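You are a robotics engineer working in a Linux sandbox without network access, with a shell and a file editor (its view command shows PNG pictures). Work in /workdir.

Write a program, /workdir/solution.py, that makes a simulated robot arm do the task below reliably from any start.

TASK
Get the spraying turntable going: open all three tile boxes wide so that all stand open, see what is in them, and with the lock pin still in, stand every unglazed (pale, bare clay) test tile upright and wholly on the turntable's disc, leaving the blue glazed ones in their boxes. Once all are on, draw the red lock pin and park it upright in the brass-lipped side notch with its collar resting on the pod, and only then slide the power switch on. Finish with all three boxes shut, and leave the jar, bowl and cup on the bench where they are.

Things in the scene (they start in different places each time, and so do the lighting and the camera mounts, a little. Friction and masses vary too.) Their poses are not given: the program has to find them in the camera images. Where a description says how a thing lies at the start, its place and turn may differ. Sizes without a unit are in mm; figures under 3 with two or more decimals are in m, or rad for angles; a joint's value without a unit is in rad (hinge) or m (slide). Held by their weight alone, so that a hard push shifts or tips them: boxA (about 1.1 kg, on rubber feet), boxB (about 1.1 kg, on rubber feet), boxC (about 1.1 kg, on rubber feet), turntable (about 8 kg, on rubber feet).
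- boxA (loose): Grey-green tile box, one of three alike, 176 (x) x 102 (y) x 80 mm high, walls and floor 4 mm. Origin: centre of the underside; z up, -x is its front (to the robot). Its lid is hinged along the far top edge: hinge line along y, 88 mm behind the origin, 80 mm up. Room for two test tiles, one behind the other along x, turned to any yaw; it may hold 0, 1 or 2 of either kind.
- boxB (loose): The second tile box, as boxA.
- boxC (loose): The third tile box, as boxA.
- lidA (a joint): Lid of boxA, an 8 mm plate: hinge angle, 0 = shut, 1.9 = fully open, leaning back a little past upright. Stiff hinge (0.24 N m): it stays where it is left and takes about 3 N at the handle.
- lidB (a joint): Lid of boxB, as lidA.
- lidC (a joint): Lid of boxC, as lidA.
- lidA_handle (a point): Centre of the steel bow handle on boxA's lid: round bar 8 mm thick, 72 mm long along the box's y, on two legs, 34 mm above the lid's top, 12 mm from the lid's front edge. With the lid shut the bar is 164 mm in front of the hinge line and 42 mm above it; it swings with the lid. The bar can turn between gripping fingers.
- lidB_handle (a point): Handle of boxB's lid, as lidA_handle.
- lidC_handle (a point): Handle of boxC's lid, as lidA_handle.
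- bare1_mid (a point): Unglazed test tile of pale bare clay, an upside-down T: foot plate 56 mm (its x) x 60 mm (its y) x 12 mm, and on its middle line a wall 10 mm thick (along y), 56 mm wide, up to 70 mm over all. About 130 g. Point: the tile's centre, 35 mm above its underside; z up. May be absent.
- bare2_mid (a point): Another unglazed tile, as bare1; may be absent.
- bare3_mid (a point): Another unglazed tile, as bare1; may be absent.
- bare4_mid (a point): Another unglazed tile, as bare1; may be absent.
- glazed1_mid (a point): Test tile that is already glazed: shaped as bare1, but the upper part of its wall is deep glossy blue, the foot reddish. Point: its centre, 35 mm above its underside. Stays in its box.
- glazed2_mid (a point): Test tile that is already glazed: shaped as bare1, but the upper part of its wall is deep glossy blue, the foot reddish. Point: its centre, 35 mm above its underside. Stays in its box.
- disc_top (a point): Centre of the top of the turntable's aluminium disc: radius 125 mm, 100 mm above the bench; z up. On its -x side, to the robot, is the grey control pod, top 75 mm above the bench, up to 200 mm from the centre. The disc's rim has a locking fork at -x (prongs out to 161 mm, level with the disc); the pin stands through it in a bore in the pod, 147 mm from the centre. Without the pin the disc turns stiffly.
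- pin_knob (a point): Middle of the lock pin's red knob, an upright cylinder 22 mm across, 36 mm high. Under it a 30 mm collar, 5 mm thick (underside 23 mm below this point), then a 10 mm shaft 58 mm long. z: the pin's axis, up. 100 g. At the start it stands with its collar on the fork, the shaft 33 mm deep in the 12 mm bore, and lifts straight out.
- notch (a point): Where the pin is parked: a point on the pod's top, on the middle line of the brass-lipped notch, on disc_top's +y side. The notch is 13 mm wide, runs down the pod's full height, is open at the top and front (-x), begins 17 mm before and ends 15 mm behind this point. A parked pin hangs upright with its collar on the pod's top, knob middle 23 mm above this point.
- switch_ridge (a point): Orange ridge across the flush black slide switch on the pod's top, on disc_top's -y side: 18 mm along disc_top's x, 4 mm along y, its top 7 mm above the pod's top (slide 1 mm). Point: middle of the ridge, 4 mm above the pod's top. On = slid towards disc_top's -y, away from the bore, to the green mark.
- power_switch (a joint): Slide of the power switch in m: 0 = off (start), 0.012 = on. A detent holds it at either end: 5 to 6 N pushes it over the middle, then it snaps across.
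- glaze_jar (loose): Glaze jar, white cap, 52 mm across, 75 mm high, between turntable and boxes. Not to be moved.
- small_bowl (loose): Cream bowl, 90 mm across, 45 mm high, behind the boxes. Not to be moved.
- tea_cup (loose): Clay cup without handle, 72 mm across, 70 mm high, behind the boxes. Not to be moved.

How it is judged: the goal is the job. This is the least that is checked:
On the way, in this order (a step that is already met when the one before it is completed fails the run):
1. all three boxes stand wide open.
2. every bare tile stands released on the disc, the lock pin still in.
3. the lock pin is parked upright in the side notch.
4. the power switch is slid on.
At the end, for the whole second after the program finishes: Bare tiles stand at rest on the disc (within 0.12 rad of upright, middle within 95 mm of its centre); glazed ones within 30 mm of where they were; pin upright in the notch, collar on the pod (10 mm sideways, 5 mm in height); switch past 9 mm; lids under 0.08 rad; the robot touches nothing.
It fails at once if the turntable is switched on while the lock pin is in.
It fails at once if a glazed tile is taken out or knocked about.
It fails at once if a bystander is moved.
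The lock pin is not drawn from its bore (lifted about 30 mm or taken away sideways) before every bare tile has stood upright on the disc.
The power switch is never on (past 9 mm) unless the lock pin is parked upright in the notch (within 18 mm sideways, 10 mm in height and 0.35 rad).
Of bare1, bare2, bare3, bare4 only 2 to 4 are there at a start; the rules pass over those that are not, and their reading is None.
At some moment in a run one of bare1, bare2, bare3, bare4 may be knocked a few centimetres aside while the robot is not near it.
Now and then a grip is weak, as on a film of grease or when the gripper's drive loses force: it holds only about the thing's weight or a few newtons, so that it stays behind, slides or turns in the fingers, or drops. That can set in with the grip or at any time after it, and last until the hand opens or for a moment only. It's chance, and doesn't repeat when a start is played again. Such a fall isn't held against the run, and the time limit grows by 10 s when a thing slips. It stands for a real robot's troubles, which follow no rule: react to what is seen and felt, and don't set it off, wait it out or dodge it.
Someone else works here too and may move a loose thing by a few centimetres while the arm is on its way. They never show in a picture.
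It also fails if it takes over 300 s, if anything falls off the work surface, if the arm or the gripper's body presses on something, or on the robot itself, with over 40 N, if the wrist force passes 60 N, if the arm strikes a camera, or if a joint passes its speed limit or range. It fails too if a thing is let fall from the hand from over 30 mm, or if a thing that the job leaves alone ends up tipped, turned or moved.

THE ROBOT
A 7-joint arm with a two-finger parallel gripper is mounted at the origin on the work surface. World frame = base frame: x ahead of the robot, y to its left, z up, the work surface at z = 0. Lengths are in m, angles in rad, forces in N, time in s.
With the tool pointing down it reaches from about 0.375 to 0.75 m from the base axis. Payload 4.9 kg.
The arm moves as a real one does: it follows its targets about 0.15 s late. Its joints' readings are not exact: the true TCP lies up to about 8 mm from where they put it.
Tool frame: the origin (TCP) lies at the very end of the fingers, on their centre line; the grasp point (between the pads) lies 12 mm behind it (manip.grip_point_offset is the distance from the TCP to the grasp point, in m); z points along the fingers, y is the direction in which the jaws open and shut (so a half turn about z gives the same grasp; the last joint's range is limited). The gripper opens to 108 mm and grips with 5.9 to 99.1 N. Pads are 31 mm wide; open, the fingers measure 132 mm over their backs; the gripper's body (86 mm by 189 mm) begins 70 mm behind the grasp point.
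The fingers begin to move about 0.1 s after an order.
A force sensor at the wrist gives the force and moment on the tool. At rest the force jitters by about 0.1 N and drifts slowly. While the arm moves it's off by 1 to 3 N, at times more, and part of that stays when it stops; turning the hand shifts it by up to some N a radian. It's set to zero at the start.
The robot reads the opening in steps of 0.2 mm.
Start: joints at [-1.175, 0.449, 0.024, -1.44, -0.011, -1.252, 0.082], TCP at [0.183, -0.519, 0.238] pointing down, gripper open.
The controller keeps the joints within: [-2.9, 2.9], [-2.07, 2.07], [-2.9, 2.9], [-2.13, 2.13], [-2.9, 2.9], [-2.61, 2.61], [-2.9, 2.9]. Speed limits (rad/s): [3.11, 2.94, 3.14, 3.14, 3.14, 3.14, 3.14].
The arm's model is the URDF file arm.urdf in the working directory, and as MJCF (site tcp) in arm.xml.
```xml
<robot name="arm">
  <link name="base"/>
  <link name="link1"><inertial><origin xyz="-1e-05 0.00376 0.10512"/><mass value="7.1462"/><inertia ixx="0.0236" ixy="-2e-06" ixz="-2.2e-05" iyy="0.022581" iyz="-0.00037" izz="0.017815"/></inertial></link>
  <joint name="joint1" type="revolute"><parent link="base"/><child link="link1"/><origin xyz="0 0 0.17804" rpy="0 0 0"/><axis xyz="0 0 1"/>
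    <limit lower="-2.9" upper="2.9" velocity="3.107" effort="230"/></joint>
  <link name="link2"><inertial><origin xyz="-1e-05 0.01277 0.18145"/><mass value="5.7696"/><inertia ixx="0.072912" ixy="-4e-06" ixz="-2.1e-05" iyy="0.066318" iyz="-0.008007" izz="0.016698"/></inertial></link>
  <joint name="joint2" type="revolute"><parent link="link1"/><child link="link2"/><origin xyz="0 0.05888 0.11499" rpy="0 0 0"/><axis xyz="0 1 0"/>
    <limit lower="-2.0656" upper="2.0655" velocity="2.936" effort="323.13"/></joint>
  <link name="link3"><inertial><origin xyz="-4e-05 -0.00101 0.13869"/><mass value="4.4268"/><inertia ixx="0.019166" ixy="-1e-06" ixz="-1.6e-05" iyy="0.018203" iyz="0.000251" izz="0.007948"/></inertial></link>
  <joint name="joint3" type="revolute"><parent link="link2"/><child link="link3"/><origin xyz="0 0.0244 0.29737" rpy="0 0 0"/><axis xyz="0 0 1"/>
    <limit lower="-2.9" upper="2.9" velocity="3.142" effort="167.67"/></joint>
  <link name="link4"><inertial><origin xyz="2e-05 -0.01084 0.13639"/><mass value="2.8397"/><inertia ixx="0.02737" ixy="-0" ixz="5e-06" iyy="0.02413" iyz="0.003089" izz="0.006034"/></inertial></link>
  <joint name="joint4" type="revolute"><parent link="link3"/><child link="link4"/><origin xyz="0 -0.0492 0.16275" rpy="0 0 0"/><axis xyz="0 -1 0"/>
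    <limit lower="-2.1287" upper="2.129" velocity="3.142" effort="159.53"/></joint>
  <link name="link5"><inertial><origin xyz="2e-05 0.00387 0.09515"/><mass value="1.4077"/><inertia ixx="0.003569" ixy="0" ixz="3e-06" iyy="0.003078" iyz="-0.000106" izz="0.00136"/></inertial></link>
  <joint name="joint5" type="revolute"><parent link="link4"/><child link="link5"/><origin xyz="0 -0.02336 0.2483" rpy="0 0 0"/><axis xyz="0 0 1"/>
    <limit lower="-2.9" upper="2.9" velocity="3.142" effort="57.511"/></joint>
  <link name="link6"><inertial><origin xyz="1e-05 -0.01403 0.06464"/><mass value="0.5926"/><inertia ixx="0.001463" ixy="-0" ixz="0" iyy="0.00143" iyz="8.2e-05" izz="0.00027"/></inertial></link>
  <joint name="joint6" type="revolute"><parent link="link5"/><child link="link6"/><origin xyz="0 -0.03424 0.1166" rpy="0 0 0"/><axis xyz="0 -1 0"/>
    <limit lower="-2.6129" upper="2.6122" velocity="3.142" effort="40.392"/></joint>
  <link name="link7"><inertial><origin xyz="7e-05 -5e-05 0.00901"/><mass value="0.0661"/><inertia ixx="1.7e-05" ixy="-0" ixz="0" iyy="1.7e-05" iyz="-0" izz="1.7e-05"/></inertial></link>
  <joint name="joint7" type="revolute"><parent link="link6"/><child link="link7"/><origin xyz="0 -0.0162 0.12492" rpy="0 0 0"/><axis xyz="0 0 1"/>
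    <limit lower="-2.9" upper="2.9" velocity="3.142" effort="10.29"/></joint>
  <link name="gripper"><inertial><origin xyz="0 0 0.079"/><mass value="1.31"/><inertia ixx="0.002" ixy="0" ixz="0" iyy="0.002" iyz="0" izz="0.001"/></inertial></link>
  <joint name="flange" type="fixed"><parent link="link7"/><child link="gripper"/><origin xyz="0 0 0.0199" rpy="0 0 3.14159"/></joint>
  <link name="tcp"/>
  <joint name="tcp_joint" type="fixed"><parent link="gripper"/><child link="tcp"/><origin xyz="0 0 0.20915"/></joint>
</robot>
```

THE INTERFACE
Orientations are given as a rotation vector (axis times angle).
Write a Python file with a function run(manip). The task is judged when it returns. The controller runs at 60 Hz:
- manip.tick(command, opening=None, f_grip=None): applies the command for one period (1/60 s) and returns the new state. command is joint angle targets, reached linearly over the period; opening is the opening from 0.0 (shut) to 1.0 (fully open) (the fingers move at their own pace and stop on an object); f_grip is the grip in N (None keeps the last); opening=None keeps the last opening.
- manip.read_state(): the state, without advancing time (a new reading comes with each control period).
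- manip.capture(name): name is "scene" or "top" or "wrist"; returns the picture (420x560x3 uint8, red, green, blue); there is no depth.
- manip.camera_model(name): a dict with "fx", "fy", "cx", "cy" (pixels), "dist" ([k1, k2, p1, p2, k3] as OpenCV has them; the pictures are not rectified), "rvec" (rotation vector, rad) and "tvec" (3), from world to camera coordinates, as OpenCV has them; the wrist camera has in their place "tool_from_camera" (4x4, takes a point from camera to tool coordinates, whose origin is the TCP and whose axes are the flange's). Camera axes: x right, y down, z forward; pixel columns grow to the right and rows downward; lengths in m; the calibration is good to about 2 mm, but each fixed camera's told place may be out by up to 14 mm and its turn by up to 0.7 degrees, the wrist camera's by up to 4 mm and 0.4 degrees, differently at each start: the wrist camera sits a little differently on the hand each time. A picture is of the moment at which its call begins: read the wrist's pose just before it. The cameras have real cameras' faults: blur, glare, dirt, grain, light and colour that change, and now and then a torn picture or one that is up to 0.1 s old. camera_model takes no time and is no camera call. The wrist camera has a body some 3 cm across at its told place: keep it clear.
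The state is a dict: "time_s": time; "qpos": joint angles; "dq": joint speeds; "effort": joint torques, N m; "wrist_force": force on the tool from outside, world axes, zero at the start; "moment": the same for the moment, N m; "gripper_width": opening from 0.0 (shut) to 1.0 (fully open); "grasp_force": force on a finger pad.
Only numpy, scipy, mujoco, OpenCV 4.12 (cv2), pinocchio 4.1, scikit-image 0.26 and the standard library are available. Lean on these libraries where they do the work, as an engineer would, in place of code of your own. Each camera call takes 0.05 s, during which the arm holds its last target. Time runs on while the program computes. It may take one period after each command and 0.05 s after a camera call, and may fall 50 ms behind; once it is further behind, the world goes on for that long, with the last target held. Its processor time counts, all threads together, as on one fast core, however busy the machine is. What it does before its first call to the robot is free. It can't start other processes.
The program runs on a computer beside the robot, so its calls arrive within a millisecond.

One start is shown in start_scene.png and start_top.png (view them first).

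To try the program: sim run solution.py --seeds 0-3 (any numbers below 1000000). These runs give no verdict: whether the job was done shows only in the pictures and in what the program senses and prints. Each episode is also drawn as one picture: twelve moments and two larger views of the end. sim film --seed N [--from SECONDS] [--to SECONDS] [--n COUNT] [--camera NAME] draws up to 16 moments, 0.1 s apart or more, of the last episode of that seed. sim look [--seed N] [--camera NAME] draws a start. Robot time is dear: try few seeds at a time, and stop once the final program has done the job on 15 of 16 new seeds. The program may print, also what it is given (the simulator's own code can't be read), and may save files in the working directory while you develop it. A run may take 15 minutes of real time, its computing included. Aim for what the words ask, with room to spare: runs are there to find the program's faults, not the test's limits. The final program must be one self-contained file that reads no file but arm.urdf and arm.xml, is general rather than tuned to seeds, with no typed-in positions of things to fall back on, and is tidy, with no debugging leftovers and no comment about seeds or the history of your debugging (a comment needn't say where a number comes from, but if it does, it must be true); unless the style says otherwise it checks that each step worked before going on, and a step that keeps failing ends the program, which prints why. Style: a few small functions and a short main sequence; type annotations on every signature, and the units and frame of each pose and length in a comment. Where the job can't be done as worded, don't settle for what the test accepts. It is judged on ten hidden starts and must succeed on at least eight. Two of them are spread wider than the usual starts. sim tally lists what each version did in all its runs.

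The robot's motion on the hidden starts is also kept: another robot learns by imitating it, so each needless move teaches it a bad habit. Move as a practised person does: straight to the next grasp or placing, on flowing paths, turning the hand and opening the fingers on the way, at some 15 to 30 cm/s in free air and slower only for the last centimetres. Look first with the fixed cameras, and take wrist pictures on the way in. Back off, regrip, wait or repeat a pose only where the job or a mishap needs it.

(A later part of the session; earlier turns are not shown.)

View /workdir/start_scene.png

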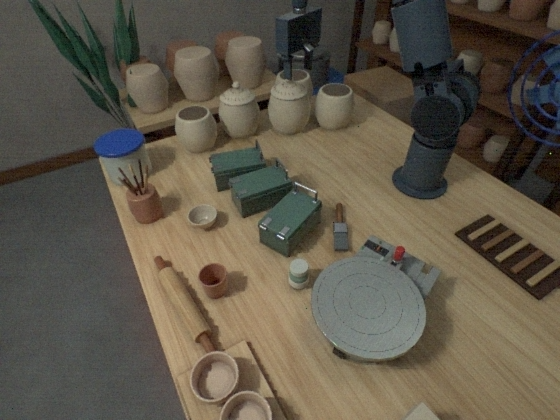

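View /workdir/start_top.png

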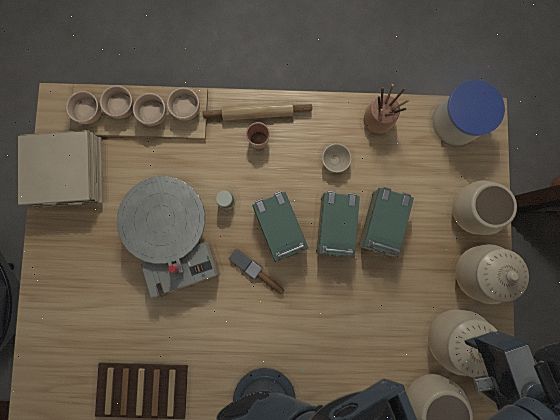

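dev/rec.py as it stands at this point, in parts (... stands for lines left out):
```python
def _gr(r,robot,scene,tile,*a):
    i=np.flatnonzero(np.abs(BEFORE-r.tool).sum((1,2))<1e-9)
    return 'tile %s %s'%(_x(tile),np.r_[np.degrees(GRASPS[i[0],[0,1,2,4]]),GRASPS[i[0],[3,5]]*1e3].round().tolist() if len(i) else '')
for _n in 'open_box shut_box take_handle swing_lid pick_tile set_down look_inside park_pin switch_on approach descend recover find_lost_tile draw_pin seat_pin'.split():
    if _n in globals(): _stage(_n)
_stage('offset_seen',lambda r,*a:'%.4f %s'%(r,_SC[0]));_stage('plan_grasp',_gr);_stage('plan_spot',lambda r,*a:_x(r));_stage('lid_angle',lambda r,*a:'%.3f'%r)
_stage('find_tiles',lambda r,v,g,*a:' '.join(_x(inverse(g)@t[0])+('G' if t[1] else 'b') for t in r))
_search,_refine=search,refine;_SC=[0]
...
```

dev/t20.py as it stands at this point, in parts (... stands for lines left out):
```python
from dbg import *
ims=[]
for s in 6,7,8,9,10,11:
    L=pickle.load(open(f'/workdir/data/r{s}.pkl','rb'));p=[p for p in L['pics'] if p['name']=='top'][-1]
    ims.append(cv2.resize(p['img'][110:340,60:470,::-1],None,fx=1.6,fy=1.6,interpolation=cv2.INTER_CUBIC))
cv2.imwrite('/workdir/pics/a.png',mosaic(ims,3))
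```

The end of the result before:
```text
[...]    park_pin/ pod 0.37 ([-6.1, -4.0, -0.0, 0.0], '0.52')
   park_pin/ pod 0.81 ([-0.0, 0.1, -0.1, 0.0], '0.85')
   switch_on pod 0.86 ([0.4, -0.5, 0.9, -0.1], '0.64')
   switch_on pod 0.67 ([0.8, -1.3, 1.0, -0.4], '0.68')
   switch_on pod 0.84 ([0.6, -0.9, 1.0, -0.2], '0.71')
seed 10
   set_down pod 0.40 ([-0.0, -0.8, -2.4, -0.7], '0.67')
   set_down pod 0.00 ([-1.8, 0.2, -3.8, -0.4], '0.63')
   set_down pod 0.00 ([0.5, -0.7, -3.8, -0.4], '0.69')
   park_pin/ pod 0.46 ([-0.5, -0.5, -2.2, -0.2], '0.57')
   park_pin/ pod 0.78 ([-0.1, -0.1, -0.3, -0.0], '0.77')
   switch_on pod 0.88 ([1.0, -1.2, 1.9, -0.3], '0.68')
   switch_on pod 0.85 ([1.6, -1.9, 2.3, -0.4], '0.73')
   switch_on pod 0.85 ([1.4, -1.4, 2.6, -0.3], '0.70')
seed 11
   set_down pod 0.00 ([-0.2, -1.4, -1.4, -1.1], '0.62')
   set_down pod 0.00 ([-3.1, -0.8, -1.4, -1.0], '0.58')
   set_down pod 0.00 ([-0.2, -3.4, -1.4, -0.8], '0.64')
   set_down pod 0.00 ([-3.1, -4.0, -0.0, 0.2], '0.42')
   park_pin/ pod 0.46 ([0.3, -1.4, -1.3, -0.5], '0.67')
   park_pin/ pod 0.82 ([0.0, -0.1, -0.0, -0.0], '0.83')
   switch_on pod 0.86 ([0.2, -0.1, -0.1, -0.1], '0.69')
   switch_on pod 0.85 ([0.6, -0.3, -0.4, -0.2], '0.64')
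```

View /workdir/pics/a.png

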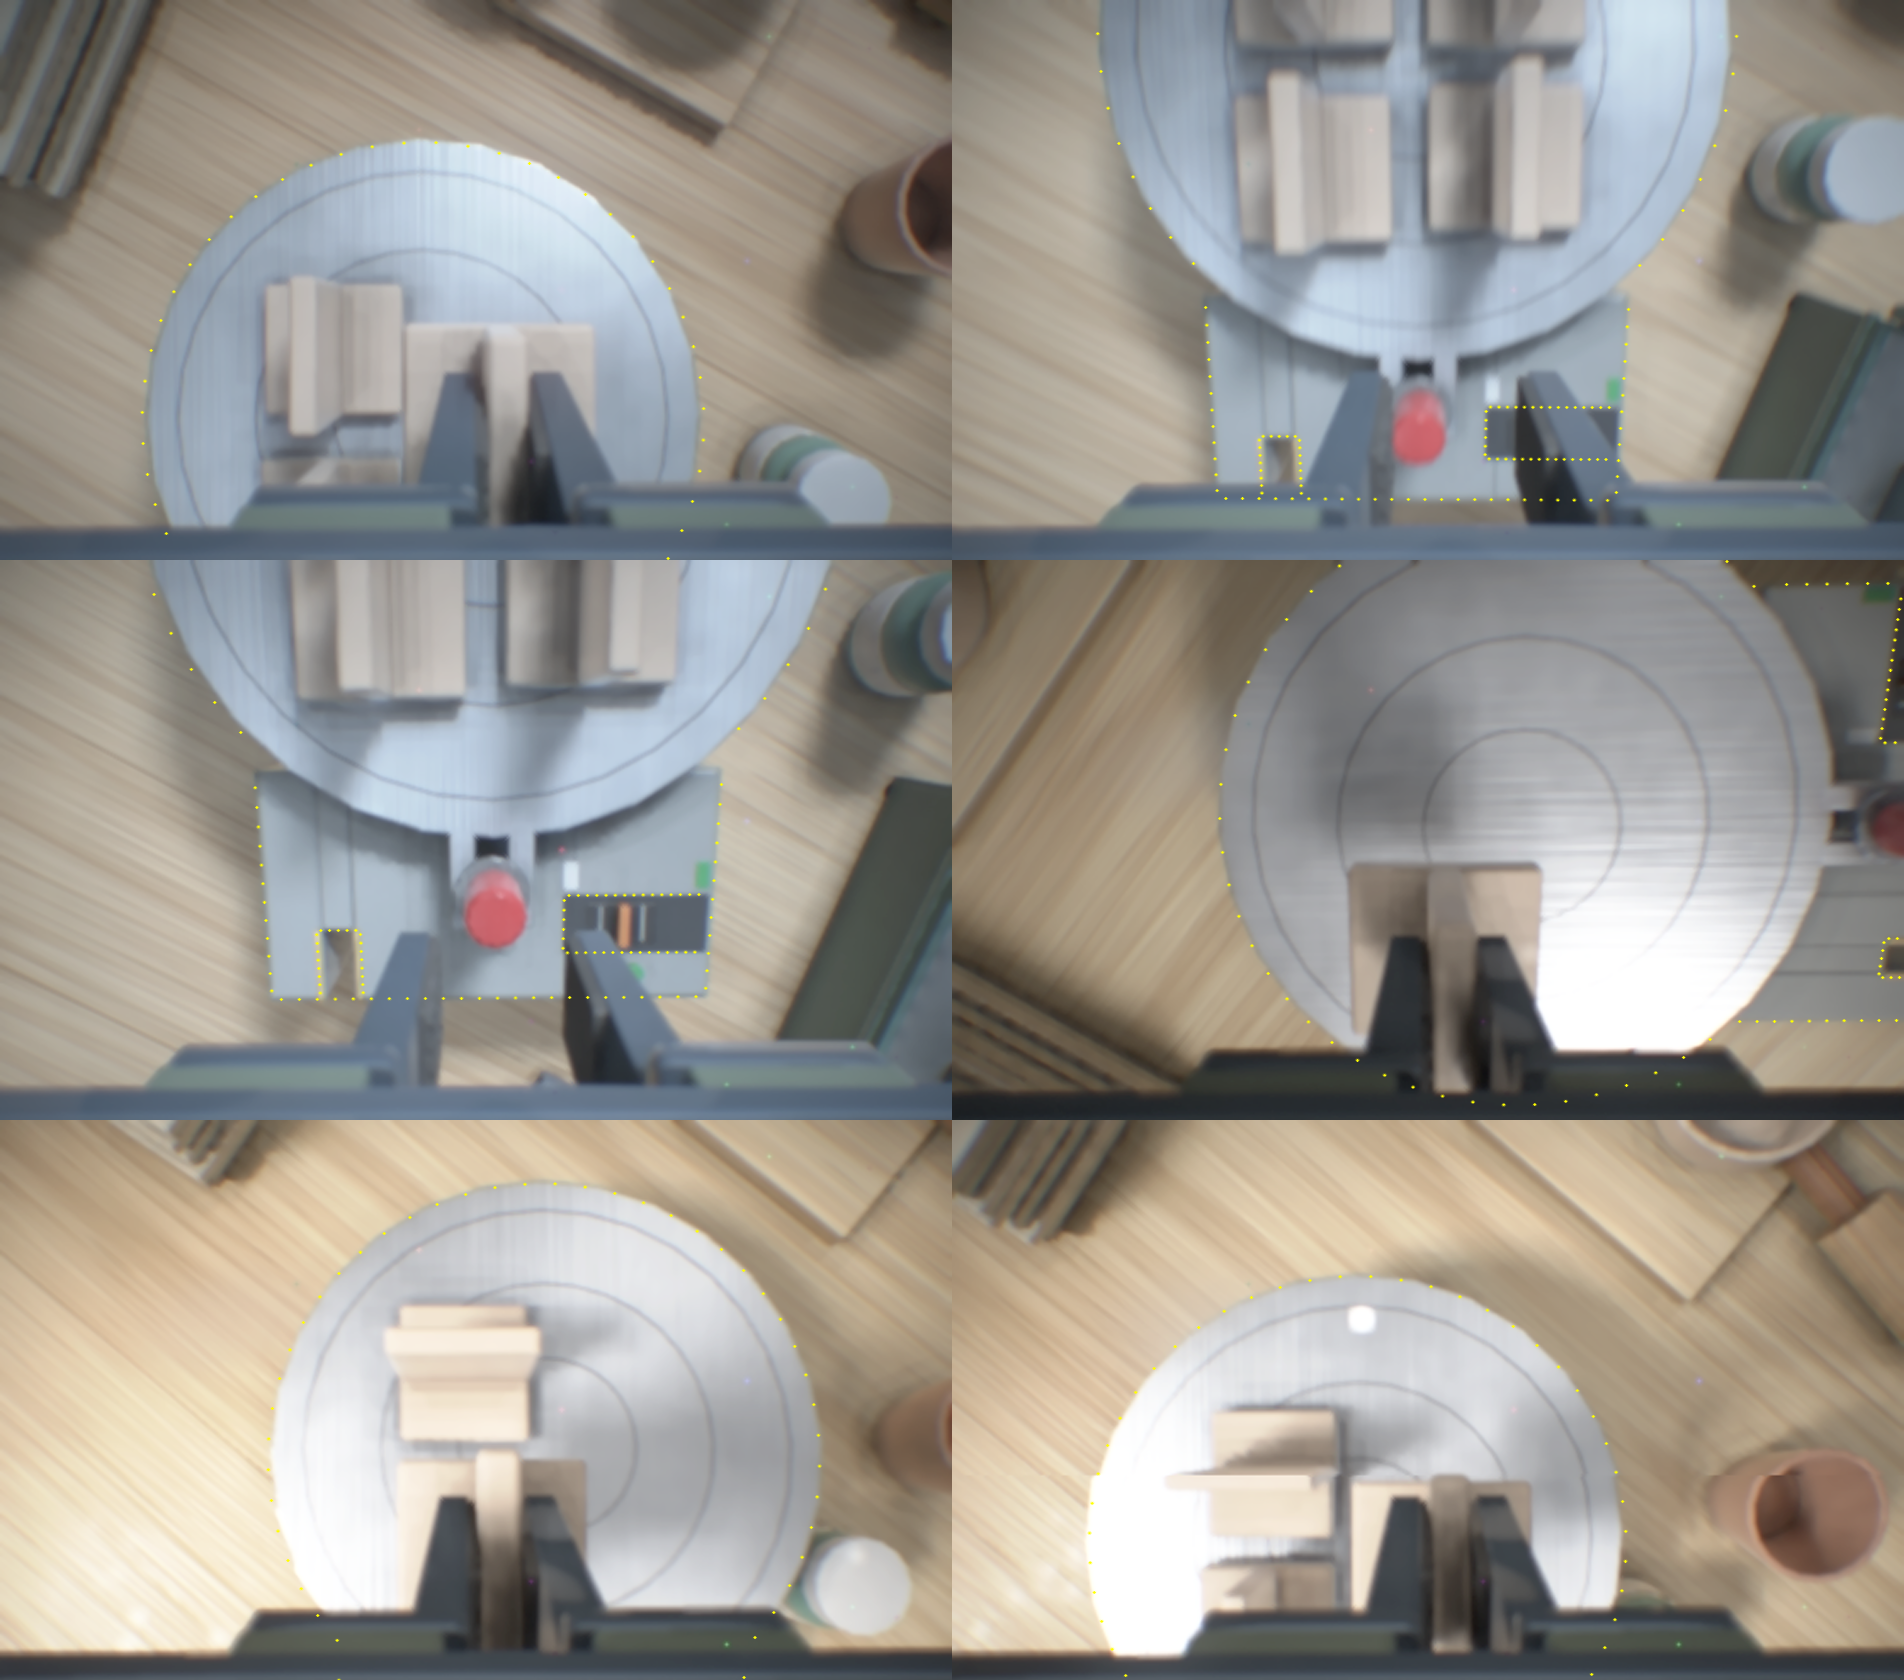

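```bash
cd /workdir/dev && cp -r ../src ../dev/src_v9 && python3 - <<'E'
from ed import *
# ---- head
sub('''class StepFailed(Exception):''','''class Slip(Mishap):
    """What the fingers held has got away."""


class StepFailed(Exception):''')
sub('''TRIES = 4  # of any one step
''','''TRIES = 4  # of any one step
UP = np.array([0.0, 0.0, 1.0])
''')
sub('''UP = np.array([0.0, 0.0, 1.0])


@dataclass
class Grasp''','''
@dataclass
class Grasp''')
# ---- models
sub('''CREST = np''','''PINK = np.array([2.0, -9.0, 7.0])  # clay against the wooden bench
CREST = np''')
between('def tile_model','def turntable_model','''def tile_model(contrast: Array, eye: Array | None = None) -> Array:
    """An upright tile (its own frame) whose foot has `contrast` with the ground, seen from `eye` (m, tile
    frame) or else from roughly above."""
    crest = patch(WALL[0][:2], WALL[1][:2], WALL[1][2], CREST, 0.005)
    if eye is None:
        return np.vstack([crest, patch(FOOT[0][:2], FOOT[1][:2], 0.007, contrast, 0.007)])
    return np.vstack([crest, outline(corners(*FOOT), eye, contrast, 0.005)])


def knob_model(eye: Array) -> Array:
    """The upright pin's knob (frame under its collar) seen from `eye` (m, that frame)."""
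    return outline(np.vstack([circle((0, 0, z), 0.011, 14) for z in (0.005, KNOB_TOP)]), eye, -0.5 * GREEN, 1.0)


''')
# ---- robot
sub('''        self.held = 0.0  # m, thickness''','''        self.orders: deque[tuple[float, float]] = deque(maxlen=16)  # delays those two, as the arm trails its aim
        self.held = 0.0  # m, thickness''')
sub('''        self.state = self.manip.tick(self.joints, self.gap / STROKE, self.squeeze)
''','''        self.orders.append((self.gap / STROKE, self.squeeze))
        self.state = self.manip.tick(self.joints, *self.orders[0])
''')
sub('''raise Mishap("it slipped out of the fingers")''','''raise Slip("it slipped out of the fingers")''')
sub('''        self.wait(0.25)
        self.gap, self.squeeze = 0.0, squeeze
        self.wait(0.13)
''','''        self.gap, self.squeeze = 0.0, squeeze
        self.wait(0.38)
''')
sub('''        self.held, self.gap = 0.0, gap
''','''        self.held, self.gap = 0.0, gap
        self.orders.clear()
''')
sub('''    def picture(self''','''    def withdraw(self, keep_load: bool) -> None:
        """After a mishap, let go unless told to keep the load, and back out by 4 cm or to above the boxes."""
        self.wary = False
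        try:
            self.stiffen()
            if not (keep_load and self.held):
                self.release(np.clip(self.opening() + 0.012, 0.02, STROKE))
            self.move(backed(from_aim(self.aim), max(0.04, 0.11 - self.aim[2])), NEAR)
        finally:
            self.wary = True

    def picture(self''')
between('    def travel(self','        start, end = self.aim, to_aim(goal)','''    def travel(self, goal: Array, obstacles: list[Block], load: Sequence[Block] = ()) -> None:
        """Swing to the tool pose `goal` on the lowest arch that clears the obstacles, and slow down to arrive
        along the fingers, or from above if there is a `load` (tool frame)."""
        back = UP if load else -goal[:3, 2]
''')
E
cat > /workdir/src/f_scene.py <<'E'
# ---------------------------------------------------------------- what is where

def track(view: View, model_at: Callable[[Array], Array], last: Array, turn: float, cell: float,
          height_known: bool) -> Array | None:
    """The pose of a thing last seen at the pose `last`, or None. Unless it clearly fits better up to 6 cm away
    and turned by up to `turn`, searched in steps of `cell` m, it is taken to be still there."""
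    close = view.eye[2] < 1
    height_known = height_known or not close
    turns = np.linspace(-turn, turn, 1 + 2 * round(turn / 0.05))
    moved, _ = search(view, model_at(last)[::2], last, (0.06, 0.06), turns, cell)[0]
    found, agree = refine(view, model_at(moved), moved, height_known)
    if close and apart(found, last) > 0.003:
        still, agree_still = refine(view, model_at(last), last, height_known)
        if agree_still > agree - 0.08:
            found, agree = still, agree_still
    return found if agree > 0.35 and abs(found[2, 3]) < 0.02 else None


def find_tiles(view: View, ground: Array, span: Vector, count: int, least: float,
               contrast: Array = WARM) -> list[tuple[Array, bool]]:
    """Up to `count` upright tiles within +-`span` (m) of the pose `ground` that fit better than `least` (0 to 1):
    their poses, and whether they are glazed."""
    found, turns = [], np.arange(15) * np.pi / 15
    for tile, score in search(view, tile_model(contrast), ground, span, turns, 0.0025, count, 0.055):
        if score > 0.3:
            tile, agree = refine(view, tile_model(contrast, view.eye_in(tile)), tile, True, (4, 3, 2))
            crest = view.colours_at(place(tile, np.linspace((-0.024, 0, 0.07), (0.024, 0, 0.07), 17)))
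            blueness = np.ma.median(np.ma.masked_invalid(crest @ (-0.5, -0.5, 1)))
            if (score + agree) / 2 > least:
                found.append((tile, bool(blueness > 0.2)))
    return found


def offset_seen(view: View, model: Array, expected: Array) -> Array:
    """How far (m, along its x and y) from the pose `expected` a view shows a small thing; infinite if it is
    nowhere near."""
    found, score = search(view, model, expected, (0.016, 0.016), [0], 0.001)[0]
    return np.abs(inverse(expected) @ found)[:2, 3] if score > 0.35 else np.full(2, np.inf)


def lid_angle(view: View, box: Array, low: float, high: float) -> float:
    """The angle between `low` and `high` at which the lid of the box with the pose `box` best fits the view."""
    eye, low, high = view.eye_in(box), max(low, 0.0), min(high, 1.91)
    while high - low > 0.02:
        angles = np.linspace(low, high, 9)
        reach = int(np.clip((high - low) * 20, 1, 12))
        steps = (edge_profiles(view, lid_model(angle, eye), box, reach)[2] for angle in angles)
        taper = np.hanning(4 * reach + 3)[1:-1]
        best = np.argmax([np.fmin(np.nan_to_num(step) * taper, 1.5 * taper).max(axis=1).mean() for step in steps])
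        low, high = angles[max(best - 1, 0)], angles[min(best + 1, 8)]
    return (low + high) / 2


@dataclass(eq=False)
class Box:
    pose: Array  # world
    lid: float = 0.0  # rad
    tiles: list[Array] = field(default_factory=list)  # poses of the bare tiles, box frame
    glazed: list[Array] = field(default_factory=list)  # poses of the glazed ones, box frame
    seen_close: bool = False  # by the wrist camera
    seen_inside: bool = False
    slipped: bool = False  # the lid got away, so its angle is only a guess

    def blocks(self) -> list[Block]:
        inside = [block for tile in self.tiles + self.glazed for block in tile_blocks(self.pose @ tile)]
        return box_blocks(self.pose, self.lid) + inside

    def fit(self, view: View, cell: float) -> Array | None:
        """The box's pose as the view has it, searched in steps of `cell` m; None if it is not seen."""
        return track(view, lambda frame: box_model(self.lid, view.eye_in(frame)), self.pose, 0.24, cell, self.lid > 1.3)

    def opening(self, view: View, frame: Array) -> View:
        """What a view shows of the inside of the box, whose pose in that view is `frame`."""
        return view.through(place(frame, corners((-0.085, -0.048, 0.08), (0.085, 0.048, 0.08))))

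    def take_stock(self, view: View, frame: Array, trust: bool) -> None:
        """Note the tiles in the box, whose pose in the view is `frame`. Unless the view has our `trust`, it
        cannot take a bare tile off the list."""
        middle = place(frame, patch((-0.06, -0.02), (0.06, 0.02), 0.074, LIGHT, 0.01)[:, :3])
        if self.lid < 1.3 or view.share_seen(middle) < 0.85:
            return
        found = find_tiles(self.opening(view, frame), frame @ pose((0, 0, FLOOR)), (0.06, 0.02), 2, 0.5)
        bare = [inverse(frame) @ tile for tile, glazed in found if not glazed]
        if trust or len(bare) >= len(self.tiles):
            self.tiles, self.glazed = bare, [inverse(frame) @ tile for tile, glazed in found if glazed]
            self.seen_inside = True


def astray(tile: Array) -> bool:
    """Whether a tile (pose in the turntable frame) is too far out to be wholly on the disc for certain."""
    return bool(np.hypot(*tile[:2, 3]) > 0.078)


@dataclass(eq=False)
class Turntable:
    pose: Array  # world
    tiles: list[Array] = field(default_factory=list)  # poses, turntable frame, of those on the disc or the bench
    pin: Array = field(default_factory=BORE.copy)  # m, turntable frame: underside of the collar
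    seen_close: bool = False  # by the wrist camera

    def blocks(self) -> list[Block]:
        parts = [((-0.125, -0.125, 0), (0.125, 0.125, DISC_TOP - 0.002)), ((-0.2, -0.096, 0), (-0.1, 0.096, POD_TOP)),
                 (self.pin - (0.015, 0.015, 0), self.pin + (0.015, 0.015, KNOB_TOP))]
        tiles = [block for tile in self.tiles for block in tile_blocks(self.pose @ tile)]
        return [(self.pose, *part) for part in parts] + tiles

    def fit(self, view: View, cell: float) -> Array | None:
        """The turntable's pose as the view has it, searched in steps of `cell` m; None if it is not seen."""
        model = turntable_model()
        if view.share_seen(place(self.pose, model[model[:, 2] < DISC_TOP, :3])) > 0.4:
            return track(view, lambda _: model, self.pose, 0.09, cell, False)
        return track(view, lambda _: model[model[:, 2] >= DISC_TOP], self.pose, 0.0, cell, True)

    def take_stock(self, view: View, frame: Array, trust: bool) -> None:
        """Note tiles that have moved on the disc, whose pose in the view is `frame`. Unless the view has our
        `trust` or shows a tile astray, it counts only if it shows them all."""
        count = 4 if trust else len(self.tiles)
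        disc = place(frame, np.vstack([circle((0, 0, DISC_TOP + z), 0.135, 16) for z in (0, 0.07)]))
        found = find_tiles(view.through(disc), frame @ pose(DISC_TOP * UP), (0.12, 0.12), count, 0.42) if count else []
        found = [inverse(frame) @ tile for tile, _ in found]
        if trust or len(found) == count or any(map(astray, found)):
            self.tiles = [next((old for old in self.tiles if apart(old, new) < 0.012), new) for new in found]

    def shows_pin(self, view: View, collar: Array) -> bool:
        """Whether the view has the pin upright with its collar's underside at `collar` (m, turntable frame)."""
        pin = self.pose @ pose(collar)
        return bool(np.hypot(*offset_seen(view, knob_model(view.eye_in(pin)), pin)) < 0.01)


Holder = Box | Turntable


class Scene:
    """The boxes, from the robot's right to its left, and the turntable."""

    def __init__(self, view: View) -> None:
        """Find them anywhere within the arm's reach in the top camera's view."""
        reach = pose((0.53, 0, 0)), (0.27, 0.62), np.arange(-1.6, 1.6, 0.12)  # middle, +-span (m, world), turns
        lids = search(view, patch((-0.088, -0.051), (0.088, 0.051), 0.088, GREEN, 0.02), *reach, 0.006, 3, 0.09)
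        table = search(view, turntable_model(0.03), *reach, 0.006)
        self.boxes = [Box(lid if lid[:2, 0] @ lid[:2, 3] > 0 else nudged(lid, (0, 0, 0), np.pi)) for lid, _ in lids]
        self.boxes.sort(key=lambda box: bearing_of(box.pose))
        self.table = Turntable(table[0][0])
        for thing in self.things():
            thing.pose = thing.fit(view, 0.003)
        if min(score for _, score in lids + table) < 0.5 or any(thing.pose is None for thing in self.things()):
            raise Mishap("the top camera does not show three boxes and the turntable")
        self.least = 2  # bare tiles that are known to exist
        self.dropped: Array | None = None  # m, world: the point on the bench over which a tile was lost
        self.in_doubt = False  # whether the tiles have to be found anew

    def things(self) -> list[Holder]:
        return [*self.boxes, self.table]

    def count(self) -> int:
        """The number of bare tiles whose place is known."""
        return sum(len(thing.tiles) for thing in self.things())

    def blocks(self) -> list[Block]:
        return [block for thing in self.things() for block in thing.blocks()]

    def obstacles(self) -> list[Block]:
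        """What to keep clear of on the way: the things, and whatever low clutter stands on the bench."""
        return self.blocks() + [(np.eye(4), (-1, -1, -0.1), (1, 1, 0.08))]

    def sight(self, view: View, thing: Holder) -> bool:
        """Update a thing's pose from a wrist view. The first such fix also shows how far off the top camera
        is, which is passed on to the things that only the top camera has seen."""
        found = thing.fit(view, 0.0025)
        if found is None:
            return False
        if not thing.seen_close:
            for other in self.things():
                if other is not thing and not other.seen_close:
                    other.pose = nudged(other.pose, found[:3, 3] - thing.pose[:3, 3])
        thing.pose, thing.seen_close = found, True
        return True

    def survey(self, view: View, things: Iterable[Holder], trust: bool = False) -> None:
        """Take stock of the tiles in or on `things`, as far as the top camera's view shows them."""
        for thing in things:
            if view.share_seen(place(thing.pose, circle((0, 0, 0.08), 0.04, 8))) > 0.5:
                frame = thing.fit(view, 0.004)
                if frame is not None:
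                    thing.take_stock(view, frame, trust)

    def search_bench(self, view: View) -> None:
        """Look in the top camera's view for a tile that stands on the bench near where one was lost."""
        for box in self.boxes:
            view.hide(place(box.pose, corners((-0.08, -0.045, 0), (0.08, 0.045, 0.08))))
        view.hide(place(self.table.pose, circle(DISC_TOP * UP, 0.12, 16)))
        for tile, _ in find_tiles(view, pose(self.dropped), (0.1, 0.1), 1, 0.45, PINK):
            self.table.tiles.append(inverse(self.table.pose) @ nudged(tile, self.table.pose[2, 3] * UP))


E
cat > /workdir/src/g_task.py <<'E'
# ---------------------------------------------------------------- reaching

def approach(robot: Robot, scene: Scene, name: str, goal: Callable[[], Array], sight: Callable[[View], bool],
             standoff: float, rough: bool = False, tolerance: float = 0.005, load: Sequence[Block] = ()) -> None:
    """Bring the tool to `standoff` m short of the pose `goal()`, or above it with a `load` (tool frame). `sight`
    updates the goal from wrist views taken on the way in, until one moves it by less than `tolerance` m.
    A `rough` goal gets an early view as well."""
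    def short(distance: float) -> Array:
        return nudged(goal(), distance * UP) if load else backed(goal(), distance)

    robot.travel(short(standoff + 0.025), scene.obstacles(), load)
    if rough:
        sight(robot.look())
    for _ in range(6):
        expected = goal()
        robot.move(short(standoff), NEAR)
        if sight(robot.look()) and apart(goal(), expected) < tolerance:
            return
        robot.wait(0.1)
    raise Mishap(f"the wrist camera gives no steady fix on {name}")


def descend(robot: Robot, goal: Array) -> None:
    """Line the open fingers up with the tool pose `goal` and slide them in along their own axis."""
    distance = (goal[:3, 3] - robot.aim[:3]) @ goal[:3, 2]
    robot.follow(np.array([robot.aim, to_aim(backed(goal, 0.8 * distance)), to_aim(goal)]), NEAR)


# ---------------------------------------------------------------- lids

WIDE = 1.875  # rad, just short of the lid's stop
BAR_DEPTH = 0.016  # m from the fingertips up to the gripped bar


def handle_grasp(box: Array, angle: float) -> Array:
    """Tool pose on the handle of the box with the pose `box`, its lid at `angle`. Where the open lid's handle
    is beyond the upright tool's reach, the tool leans more and more as the lid opens."""
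    bar, far = (place(box @ lid_frame(a), BAR) for a in (angle, WIDE))
    lean = np.arcsin(np.clip((np.hypot(*far[:2]) - 0.74) / 0.32, 0, 0.5)) * angle / WIDE
    tool = box @ pose(spin=(0, -lean, 0)) @ pointing_down((0, 0, 0), np.pi / 2)
    return backed(nudged(tool, bar - tool[:3, 3]), -BAR_DEPTH)


def angle_at_hand(robot: Robot, box: Box) -> float:
    """The lid angle that goes with where the tool is."""
    x, _, z = place(inverse(box.pose) @ robot.tool(), (0, 0, -BAR_DEPTH)) - HINGE
    return float(np.clip(np.arctan2(z, -x) - np.arctan2(BAR[2], -BAR[0]), 0, 1.9))


def take_handle(robot: Robot, scene: Scene, box: Box) -> None:
    def sight(view: View) -> bool:
        if box.slipped:
            box.lid = lid_angle(view, box.pose, box.lid - 0.35, box.lid + 0.35)
            return scene.sight(view, box)
        seen = scene.sight(view, box)
        if seen and box.lid > 1.3:
            box.lid = lid_angle(view, box.pose, box.lid - 0.1, box.lid + 0.1)
        return seen

    raised = box.lid > 0.5 or box.slipped  # then one finger may have to pass between the bar and the lid
    robot.gap = 0.021 if raised else 0.032
    approach(robot, scene, "the handle", lambda: handle_grasp(box.pose, box.lid), sight, 0.055 if raised else 0.04,
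             rough=box.slipped or not box.seen_close)
    descend(robot, handle_grasp(box.pose, box.lid))
    box.slipped = True
    robot.grip(0.008, 12)


def swing_lid(robot: Robot, box: Box, end: float) -> None:
    """Lead the gripped handle to the lid angle `end`, yielding along the lid and slowing down under load."""
    angle = box.lid
    while angle != end:
        lid = box.pose @ lid_frame(box.lid)
        outward = lid[:3, :3] @ BAR / np.linalg.norm(BAR)
        robot.soft = np.outer(outward, outward) + np.outer(lid[:3, 1], lid[:3, 1])
        step = 1.15 * PERIOD * np.clip(2.4 - abs(robot.force() @ outward) / 5, 0.2, 1)
        angle = end if abs(end - angle) < step else angle + np.sign(end - angle) * step
        robot.aim = to_aim(handle_grasp(box.pose, angle))
        robot.tick()
        box.lid = angle_at_hand(robot, box)


def open_box(robot: Robot, scene: Scene, box: Box) -> None:
    """Open a box wide. While letting go of the last lid, look into the other boxes from the top."""
    take_handle(robot, scene, box)
    swing_lid(robot, box, WIDE)
    robot.wait(0.4)
    box.lid = angle_at_hand(robot, box)
    if box.lid < WIDE - 0.1:
        raise Mishap("the lid is not wide open")
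    box.slipped = False
    last = box is scene.boxes[-1]
    robot.release(0.02, (lambda: scene.survey(robot.look_from_top(), scene.boxes[:-1])) if last else None)
    robot.move(backed(from_aim(robot.aim), 0.06), 0.2)


def shut_box(robot: Robot, scene: Scene, box: Box) -> None:
    """Shut a box, feeling for the stop with a grip so light that the bar slides before the force grows large."""
    take_handle(robot, scene, box)
    swing_lid(robot, box, 0.07)
    robot.squeeze = 8
    robot.move(handle_grasp(box.pose, 0.03), 1.5 * CREEP)
    felt = robot.move(handle_grasp(box.pose, -0.08), CREEP, until=lambda: robot.touching(UP, 4))
    box.lid = angle_at_hand(robot, box)
    if not felt or box.lid > 0.05:
        raise Mishap("the lid did not come to its stop")
    box.lid, box.slipped = 0.0, False
    robot.release(0.022)
    robot.rise(0.05)


# ---------------------------------------------------------------- tiles

@dataclass
class Grasp:
    tool: Array  # tool pose in the tile's frame before the fingers close
    hold: Array  # the same once the pads have turned the tile square to them
    gap: float  # m between the open pads
    thickness: float  # m between the closed pads
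    tip: float  # rad by which closing tips the tile about its x


@dataclass
class Errand:
    """What the tries at moving one tile have to remember."""
    grasp: Grasp | None = None
    source: tuple[Holder, Array] | None = None  # of the tile in the hand: its holder, and its pose in that frame
    failed: list[Array] = field(default_factory=list)  # tool poses (world) of grasps that did not work
    blocked: bool = False  # the tile has met something on its way down


def grasp_table() -> tuple[Array, Array, Array]:
    """Ways to take a tile by its wall, as rows of (twist, tip, tilt, depth, side, gap, cost) in rad and m, with
    the tool poses (tile frame) before and after closing. Tilt is about the line of the jaws and leaves the tile
    as it is; twist and tip, which keep the hand clear of an open lid, are taken up by the tile as the pads close."""
    degrees = np.radians
    faces = itertools.product(degrees(range(-30, 31, 10)), degrees([0, -8, 8, -16, 16, -20, 20, -24, 24]),
                              degrees(range(-36, 37, 6)), (0.032, 0.019), (0, np.pi))
    ends = itertools.product([0], [0], degrees(range(-18, 19, 6)), [0.019], (-np.pi / 2, np.pi / 2))
    rows = np.array([*faces, *ends])
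    twist, tip, tilt, depth, side = rows.T
    endwise = np.abs(side) == np.pi / 2
    gap = np.where(endwise, 0.062, np.where(np.abs(twist) + np.abs(tip) > 0.3, 0.040, 0.032))
    cost = (twist / 0.4) ** 2 + (tip / 0.2) ** 2 + (tilt / 0.55) ** 2 + 40 * (0.032 - depth) + 6 * endwise
    square = Rotation.from_euler("ZY", np.c_[side, tilt]) * Rotation.from_euler("x", np.pi)
    poses = np.tile(np.eye(4), (2, len(rows), 1, 1))
    for tools, turn in zip(poses, (Rotation.from_euler("ZX", np.c_[twist, tip]) * square, square)):
        tools[:, :3, :3] = turn.as_matrix()
        tools[:, :3, 3] = np.outer(WALL[1][2] - depth + 0.0115, UP) + 0.0115 * tools[:, :3, 2]
    return np.c_[rows, gap, cost], *poses


GRASPS, BEFORE, AFTER = grasp_table()


def plan_grasp(robot: Robot, scene: Scene, tile: Array, failed: list[Array]) -> Grasp:
    """The plainest grasp on the tile with the pose `tile` that is clear and within reach, and unlike the tool
    poses that have `failed`."""
    tools, fixed = tile @ BEFORE, [block for block in scene.blocks() if apart(block[0], tile) < 0.3]
    turn = wrap(np.arctan2(tools[:, 1, 0], tools[:, 0, 0]) - bearing_of(tile))
    now = robot.aim[3] - bearing_of(from_aim(robot.aim))
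    cost = GRASPS[:, 6] + 0.1 * np.abs(turn - now) + 0.15 * turn ** 2 + 6 * np.maximum(-tools[:, 2, 0], 0)
    for tool in failed:
        cost += 5 * (np.einsum("nij,ij->n", tools[:, :3, :3], tool[:3, :3]) > 2.9)
    order = np.argsort(cost)
    order = order[reachable(tools[order])]
    lids = [(box.pose @ lid_frame(box.lid), *LID) for box in scene.boxes if apart(box.pose, tile) < 0.1]
    for margin in 0.005, 0.002, 0.0:
        left = order[clear(tools[order], hand_blocks(0, margin)[:1], lids)] if lids else order
        for batch in np.split(left, range(40, min(len(left), 600), 40)):
            fits = np.zeros(len(batch), bool)
            for gap in set(GRASPS[batch, 5]):
                same = GRASPS[batch, 5] == gap
                fits[same] = clear(tools[batch[same]], hand_blocks(gap, margin), fixed)
            for i in batch[fits]:
                if robot.arm.can_follow([backed(tools[i], 0.07), tools[i]], robot.joints):
                    gap = GRASPS[i, 5]
                    return Grasp(BEFORE[i], AFTER[i], gap, 0.056 if gap > 0.056 else 0.010, GRASPS[i, 1])
    raise Mishap("there is no room to grasp the tile")


def plan_spot(robot: Robot, table: Turntable, grasp: Grasp) -> Array:
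    """A free place on the disc for the tile in the hand: its pose in the turntable's frame."""
    lattice = sorted(itertools.product(np.linspace(-0.07, 0.07, 15), repeat=2), key=lambda xy: np.hypot(*xy))
    quarters = [(0.035, 0.035), (-0.035, 0.035), (0.035, -0.035), (-0.035, -0.035)]  # m, turntable frame
    hand = from_aim(robot.aim)
    easy = yaw_of(hand @ inverse(grasp.hold)) + bearing_of(table.pose) - bearing_of(hand) - yaw_of(table.pose)
    carried = hand_blocks(grasp.thickness + 0.016, 0.004) + tile_blocks(inverse(grasp.hold) @ pose(0.004 * UP), 0.004)
    for places in quarters, [xy for xy in lattice if np.hypot(*xy) < 0.072]:
        for yaw in sorted(np.arange(4) * np.pi / 2, key=lambda yaw: abs(wrap(yaw - easy))):
            spots = np.array([pose((x, y, DISC_TOP), (0, 0, yaw)) for x, y in places])
            tools = table.pose @ spots @ grasp.hold
            for i in np.flatnonzero(reachable(tools) & clear(tools, carried, table.blocks())):
                if robot.arm.can_follow([nudged(tools[i], 0.1 * UP), tools[i]], robot.joints):
                    return spots[i]
    raise Mishap("there is no free place on the disc")


def look_inside(robot: Robot, scene: Scene, box: Box) -> None:
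    """Take stock of an open box with the wrist camera."""
    robot.travel(box.pose @ pointing_down((0, 0, 0.235), np.pi / 2), scene.obstacles())
    for _ in range(3):
        view = robot.look()
        if scene.sight(view, box):
            box.take_stock(view, box.pose, trust=True)
        if box.seen_inside:
            return
        robot.wait(0.2)
    raise Mishap("the wrist camera does not show the inside of the box")


def recount(robot: Robot, scene: Scene) -> None:
    """Draw back out of the top camera's way and find all the tiles anew."""
    aside = pose(spin=(0, 0, bearing_of(scene.table.pose) - 0.15)) @ pointing_down((0.39, 0, 0.22), 0)
    robot.travel(aside, scene.obstacles(), [(np.eye(4), (-0.04, -0.04, 0), (0.04, 0.04, 0.06))] if robot.held else [])
    robot.wait(0.3)
    view = robot.look_from_top()
    scene.survey(view, scene.things(), trust=True)
    if scene.dropped is not None and not robot.held and scene.count() < scene.least:
        scene.search_bench(view)
    scene.in_doubt = False


def next_tile(robot: Robot, scene: Scene) -> tuple[Holder, int] | None:
    """The holder and index of the tile to move next; None if all stand well within the disc."""
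    for index, tile in enumerate(scene.table.tiles):
        if astray(tile):
            return scene.table, index
    for box in reversed(scene.boxes):
        if not box.seen_inside:
            look_inside(robot, scene, box)
        if box.tiles:
            return box, int(np.argmin([tile[0, 3] for tile in box.tiles]))
    if scene.count() < scene.least:
        raise Mishap("a tile is missing; it may have fallen over")
    return None


def reach_tile(robot: Robot, scene: Scene, holder: Holder, index: int, failed: list[Array]) -> Grasp:
    """Bring the open fingers in front of a tile, planning anew if the wrist camera finds it turned or moved."""
    grasp = plan_grasp(robot, scene, holder.pose @ holder.tiles[index], failed)
    on_bench = holder.tiles[index][2, 3] < FLOOR / 2

    def sight(view: View) -> bool:
        nonlocal grasp
        if not on_bench:
            scene.sight(view, holder)
        expected = holder.pose @ holder.tiles[index]
        inside = holder.opening(view, holder.pose) if isinstance(holder, Box) else view
        ground = nudged(holder.pose, expected[:3, 3] - holder.pose[:3, 3])
        found = find_tiles(inside, ground, (0.04, 0.04), 1, 0.4, PINK if on_bench else WARM)
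        if not found or found[0][1]:
            return False
        turn = wrap(yaw_of(found[0][0]) - yaw_of(expected), np.pi)
        tile = nudged(expected, found[0][0][:3, 3] - expected[:3, 3], turn)
        holder.tiles[index] = inverse(holder.pose) @ tile
        if abs(turn) > 0.15 or not clear(tile @ grasp.tool[None], hand_blocks(grasp.gap, 0), scene.blocks())[0]:
            grasp, before = plan_grasp(robot, scene, tile, failed), grasp
            robot.gap = grasp.gap
            return abs(turn) < 0.15 and np.allclose(grasp.tool, before.tool, atol=0.15)
        return True

    robot.gap = grasp.gap
    approach(robot, scene, "the tile", lambda: holder.pose @ holder.tiles[index] @ grasp.tool, sight, 0.055)
    return grasp


def pick_tile(robot: Robot, scene: Scene, holder: Holder, index: int, errand: Errand) -> None:
    """Lift a tile. While the fingers close in a box, the top camera checks the disc."""
    grasp = errand.grasp = reach_tile(robot, scene, holder, index, errand.failed)
    tile = holder.pose @ holder.tiles[index]
    errand.failed.append(tile @ grasp.tool)
    descend(robot, tile @ grasp.tool)
    in_box = isinstance(holder, Box)
    robot.grip(grasp.thickness, 9, (lambda: scene.survey(robot.look_from_top(), [scene.table])) if in_box else None)
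    errand.failed.pop()
    errand.source = holder, holder.tiles.pop(index)
    robot.squeeze = 22
    foot_swing = -0.05 * np.sin(grasp.tip) * tile[:3, 1]
    robot.move(nudged(tile @ grasp.tool, foot_swing + 0.012 * UP), NEAR)
    robot.rise(max(0.089 - tile[2, 3], 0.02))


def set_down(robot: Robot, scene: Scene, errand: Errand) -> None:
    """Stand the tile in the hand on the disc. While the fingers open, the top camera checks the boxes."""
    table, grasp = scene.table, errand.grasp
    spot = plan_spot(robot, table, grasp)

    def goal(height: float = 0.0) -> Array:
        """Tool pose with the tile `height` m above its spot."""
        return nudged(table.pose @ spot @ grasp.hold, height * UP)

    def sight(view: View) -> bool:
        view.hide(place(robot.tool() @ inverse(grasp.hold), corners(FOOT[0], (0.028, 0.03, 0.04))))
        scene.sight(view, table)
        return True  # the pose known before is good enough for this

    hover = 0.07 if table.tiles else 0.035
    approach(robot, scene, "the disc", goal, sight, hover, tolerance=0.015,
             load=tile_blocks(inverse(grasp.hold), 0.008))
    robot.squeeze = 10
    path = np.array([robot.aim] + [to_aim(goal(height)) for height in (0.75 * hover, 0.010, -0.012)])
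    felt = robot.follow(path, np.array([NEAR, 1.3 * NEAR, CREEP]), until=lambda: robot.touching(UP, 5))
    early = robot.tool()[2, 3] - goal()[2, 3] > 0.009
    if early and table.tiles and not errand.blocked:
        errand.blocked = True
        raise Mishap("the tile met something on its way down")
    table.tiles.append(spot)
    errand.source, scene.least, scene.in_doubt = None, max(scene.least, len(table.tiles)), early or not felt
    robot.release(grasp.thickness + 0.016, lambda: scene.survey(robot.look_from_top(), scene.boxes))
    robot.rise(0.05)


def note_loss(robot: Robot, scene: Scene, holder: Holder, tile: Array) -> None:
    """A tile taken from the pose `tile` in its holder's frame has got away: it has stayed there, or fallen."""
    hand = robot.tool()[:3, 3]
    if np.hypot(*(hand - (holder.pose @ tile)[:3, 3])[:2]) < 0.03:
        holder.tiles.append(tile)
        scene.in_doubt = False
    else:
        scene.least, scene.dropped = max(scene.least, scene.count() + 1), hand * (1, 1, 0)


def move_tile(robot: Robot, scene: Scene, errand: Errand) -> bool:
    """Stand one more tile near the middle of the disc; False if none is left to move."""
    if errand.source and not robot.held:
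        note_loss(robot, scene, *errand.source)
        errand.source = None
    try:
        if scene.in_doubt:
            recount(robot, scene)
        if not robot.held:
            tile = next_tile(robot, scene)
            if tile is None:
                return False
            pick_tile(robot, scene, *tile, errand)
        set_down(robot, scene, errand)
    except Mishap:
        scene.in_doubt = True
        raise
    return True


def load_tiles(robot: Robot, scene: Scene) -> None:
    """Move tiles until every bare one stands well within the disc."""
    for _ in range(3 * TRIES):
        if not attempt(robot, "loading a tile", partial(move_tile, robot, scene, Errand()), keep_load=True):
            return
    raise StepFailed("loading the tiles: they do not stay on the disc")


# ---------------------------------------------------------------- pin and switch

def pin_grasp(table: Turntable, collar: Array) -> Array:
    """Tool pose on the knob of the pin whose collar's underside is at `collar` (m, turntable frame)."""
    return table.pose @ pointing_down(collar + 0.011 * UP, 0)


def draw_pin(robot: Robot, scene: Scene) -> None:
    """Lift the pin out of its bore, if the top camera still shows no tile astray as the fingers close."""
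    table = scene.table
    descend(robot, pin_grasp(table, BORE))
    robot.grip(0.022, 20, lambda: scene.survey(robot.look_from_top(), [table]))
    if any(map(astray, table.tiles)):
        robot.release(0.034)
        scene.in_doubt = True
        raise Mishap("a tile has been knocked towards the rim")
    robot.soft = np.diag([1.0, 1.0, 0.0])
    robot.rise(0.035, NEAR)
    robot.stiffen()
    robot.rise(0.04)


def seat_pin(robot: Robot, table: Turntable) -> None:
    """Lower the pin in the hand into the notch until its collar rests, feeling to either side if it is stopped."""
    robot.travel(pin_grasp(table, NOTCH + 0.09 * UP), [(table.pose, (-0.2, -0.1, 0), (0, 0.1, 0.1))])
    robot.squeeze = 9
    heights = 0.066, 0.054, 0.008, -0.008  # m of the collar above the pod; the shaft enters at 0.058
    for aside in 0, 0.0015, -0.0015, 0.003, -0.003:
        path = [robot.aim] + [to_aim(pin_grasp(table, NOTCH + (0, aside, height))) for height in heights]
        robot.follow(np.array(path), np.array([NEAR, 0.035, NEAR, CREEP]), until=lambda: robot.touching(UP, 5))
        if apart(robot.tool(), pin_grasp(table, NOTCH)) < 0.035:
            table.pin = NOTCH
            robot.release(0.034)
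            robot.rise(0.045)
            return
        robot.rise(0.01, NEAR)
        robot.wait(0.3)
    raise Mishap("the pin does not enter the notch")


def park_pin(robot: Robot, scene: Scene) -> None:
    """Take the pin from its bore to the notch. A try after a mishap may find it in the hand, or already there."""
    table = scene.table

    def sight(view: View) -> bool:
        if scene.sight(view, table):
            for collar in BORE, NOTCH:
                if table.shows_pin(view, collar):
                    table.pin = collar
                    return True
        return False

    if not robot.held:
        load_tiles(robot, scene)
        robot.gap = 0.034
        approach(robot, scene, "the upright pin", lambda: pin_grasp(table, BORE), sight, 0.05, rough=True)
        if table.pin is NOTCH:
            return
        draw_pin(robot, scene)
    seat_pin(robot, table)


def switch_on(robot: Robot, scene: Scene) -> None:
    """Having seen the pin in the notch, push the switch's ridge across with the back of a shut finger."""
    table = scene.table

    def beside_ridge(travel: float, height: float) -> Array:
        """Tool pose that has moved the switch by `travel` m, the fingertips `height` m above the pod."""
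        return table.pose @ pointing_down((RIDGE[0], RIDGE[1] + 0.013 - travel, POD_TOP + height), 0)

    robot.gap, height = 0.0, 0.0035
    approach(robot, scene, "the parked pin", lambda: beside_ridge(-0.004, 0.0),
             lambda view: scene.sight(view, table) and table.shows_pin(view, NOTCH), 0.055, tolerance=0.0025)
    robot.move(beside_ridge(-0.004, 0.012), NEAR)
    if robot.move(beside_ridge(-0.004, height), CREEP, until=lambda: robot.touching(UP, 4), linger=0.2):
        height = (inverse(table.pose) @ robot.tool())[2, 3] - POD_TOP + 0.002
        robot.move(beside_ridge(-0.004, height), CREEP)
    robot.rest_force = robot.recent_force
    robot.move(beside_ridge(THROW - 0.001, height), CREEP, lambda: robot.force() @ table.pose[:3, 1] > 12, 0.25)
    robot.move(beside_ridge(THROW - 0.008, 0.15), 0.2)
    ridge = patch((-0.009, -0.002), (0.009, 0.002), 0, WARM / 2, 0.003)
    for _ in range(3):
        view = robot.look()
        if scene.sight(view, table) and offset_seen(view, ridge, table.pose @ pose(RIDGE - (0, THROW, 0)))[1] < 0.0028:
            return
        robot.wait(0.15)
    raise Mishap("the switch is not on")


# ---------------------------------------------------------------- the job

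def attempt(robot: Robot, name: str, step: Callable[[], Any], keep_load: bool = False) -> Any:
    """Do a step and return its result. After a mishap, back out and try it again, but not for ever."""
    mishap = None
    for _ in range(TRIES):
        try:
            if mishap and not isinstance(mishap, Slip):
                robot.withdraw(keep_load)
            robot.stiffen()
            return step()
        except Mishap as error:
            mishap = error
            print(f"{robot.state['time_s']:.1f} s, {name}: {mishap}")
    raise StepFailed(f"{name}: {mishap}")


def run(manip: Any) -> None:
    cv2.setNumThreads(1)
    robot = Robot(manip)
    try:
        attempt(robot, "calibrating", robot.find_own_fingers)
        scene = attempt(robot, "finding the things", lambda: Scene(robot.look_from_top()))
        for box in scene.boxes:
            attempt(robot, "opening a box", partial(open_box, robot, scene, box))
        load_tiles(robot, scene)
        attempt(robot, "parking the pin", partial(park_pin, robot, scene), keep_load=True)
        attempt(robot, "switching on", partial(switch_on, robot, scene))
        for box in reversed(scene.boxes):
            attempt(robot, "shutting a box", partial(shut_box, robot, scene, box))
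        robot.wait(0.4)
        scene.survey(robot.look_from_top(), [scene.table], trust=True)
        load_tiles(robot, scene)  # puts back a tile that has been knocked since
        robot.wait(0.4)
        print(f"Done: {len(scene.table.tiles)} tiles stand on the disc.")
    except StepFailed as failure:
        print(f"Stopped, because a step keeps failing, {failure}.")
E
python3 - <<'E'
from ed import *
sub('''def wrap(angle''','''def bearing_of(frame: Array) -> float:
    """The direction (rad from world x) in which a pose's origin lies from the arm's base."""
    return float(np.arctan2(frame[1, 3], frame[0, 3]))


def wrap(angle''')
sub('''    bearing = np.arctan2(tool[1, 3], tool[0, 3])
    return np.r_''','''    bearing = bearing_of(tool)
    return np.r_''')
s=open('rec.py').read()
s=s.replace("recover find_lost_tile draw_pin","recount draw_pin").replace("lambda r,*a:'%.4f %s'%(r,_SC[0])","lambda r,*a:'%s %s'%((r*1e3).round(1),_SC[0])")
open('rec.py','w').write(s)
E
tail -c 300 ../src/e_robot.py | cat -A | tail -4
cat > t24.py <<'E'
from t23 import *
for s in range(4,12):
    L=pickle.load(open(f'/workdir/data/r{s}.pkl','rb'));out=[]
    for p in [p for p in L['pics'] if p['name']=='wrist' and p['tag'].startswith(('park','switch_on/app'))][:4]:
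        v=wview(p);T=S.Turntable(p['fits'][-1][2]).fit(v,.0025)
        if T is None: continue
        r=[]
        for c in S.BORE,S.NOTCH:
            pin=T@S.pose(c);f,sc=S.search(v,S.knob_model(v.eye_in(pin)),pin,(.016,.016),[0],.001)[0];r.append('%s %.2f'%((S.inverse(pin)@f)[:2,3]*1e3,sc))
        print(s,p['tag'][:4],r)
E
python3 t24.py
```

```text
            raise Mishap("the wrist camera does not show the fingertips")$
        self.mount = inverse(seen @ tool) @ tool @ self.mount$
$
$
4 park ['[ 3. -2.] 0.73', '[  7. -13.] 0.09']
4 park ['[ 3. -2.] 0.74', '[ 7. -9.] 0.13']
4 swit ['[ 2. -1.] 0.07', '[4. 0.] 0.57']
5 park ['[11. -5.] 0.51', '[10. -2.] 0.01']
5 park ['[ 4. -1.] 0.67', '[ 7. -8.] 0.10']
5 park ['[ 4. -2.] 0.69', '[ 7. -9.] 0.09']
5 swit ['[ 15. -12.] 0.07', '[  8. -11.] 0.15']
6 park ['[ 3. -2.] 0.44', '[8. 1.] 0.13']
6 park ['[ 3. -2.] 0.68', '[ 9. -7.] 0.11']
6 swit ['[ 16. -14.] 0.05', '[2. 1.] 0.63']
7 park ['[ 3. -1.] 0.67', '[6. 0.] 0.08']
7 park ['[ 3. -1.] 0.91', '[ 8. -8.] 0.12']
7 swit ['[15.  1.] 0.10', '[2. 1.] 0.73']
7 swit ['[14. -3.] 0.12', '[ 3. -0.] 0.71']
8 park ['[ 2. -1.] 0.57', '[ 6. -0.] 0.07']
8 park ['[ 3. -1.] 0.75', '[ 8. -9.] 0.13']
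8 swit ['[ 13. -10.] 0.07', '[2. 1.] 0.71']
8 swit ['[ 15. -11.] 0.08', '[2. 1.] 0.71']
9 park ['[-3. -0.] 0.35', '[ 6. -2.] 0.02']
9 park ['[ 3. -1.] 0.74', '[ 7. -8.] 0.09']
9 swit ['[16.  9.] 0.04', '[4. 1.] 0.56']
10 park ['[ 3. -2.] 0.80', '[ 9. -7.] 0.07']
10 park ['[ 3. -2.] 0.83', '[ 7. -8.] 0.15']
10 swit ['[14. -1.] 0.08', '[3. 1.] 0.62']
11 park ['[ 3. -0.] 0.45', '[6. 0.] 0.09']
11 park ['[ 3. -1.] 0.69', '[ 7. -8.] 0.15']
11 swit ['[3. 0.] 0.05', '[3. 1.] 0.61']
11 swit ['[ 13. -10.] 0.05', '[4. 0.] 0.61']
```

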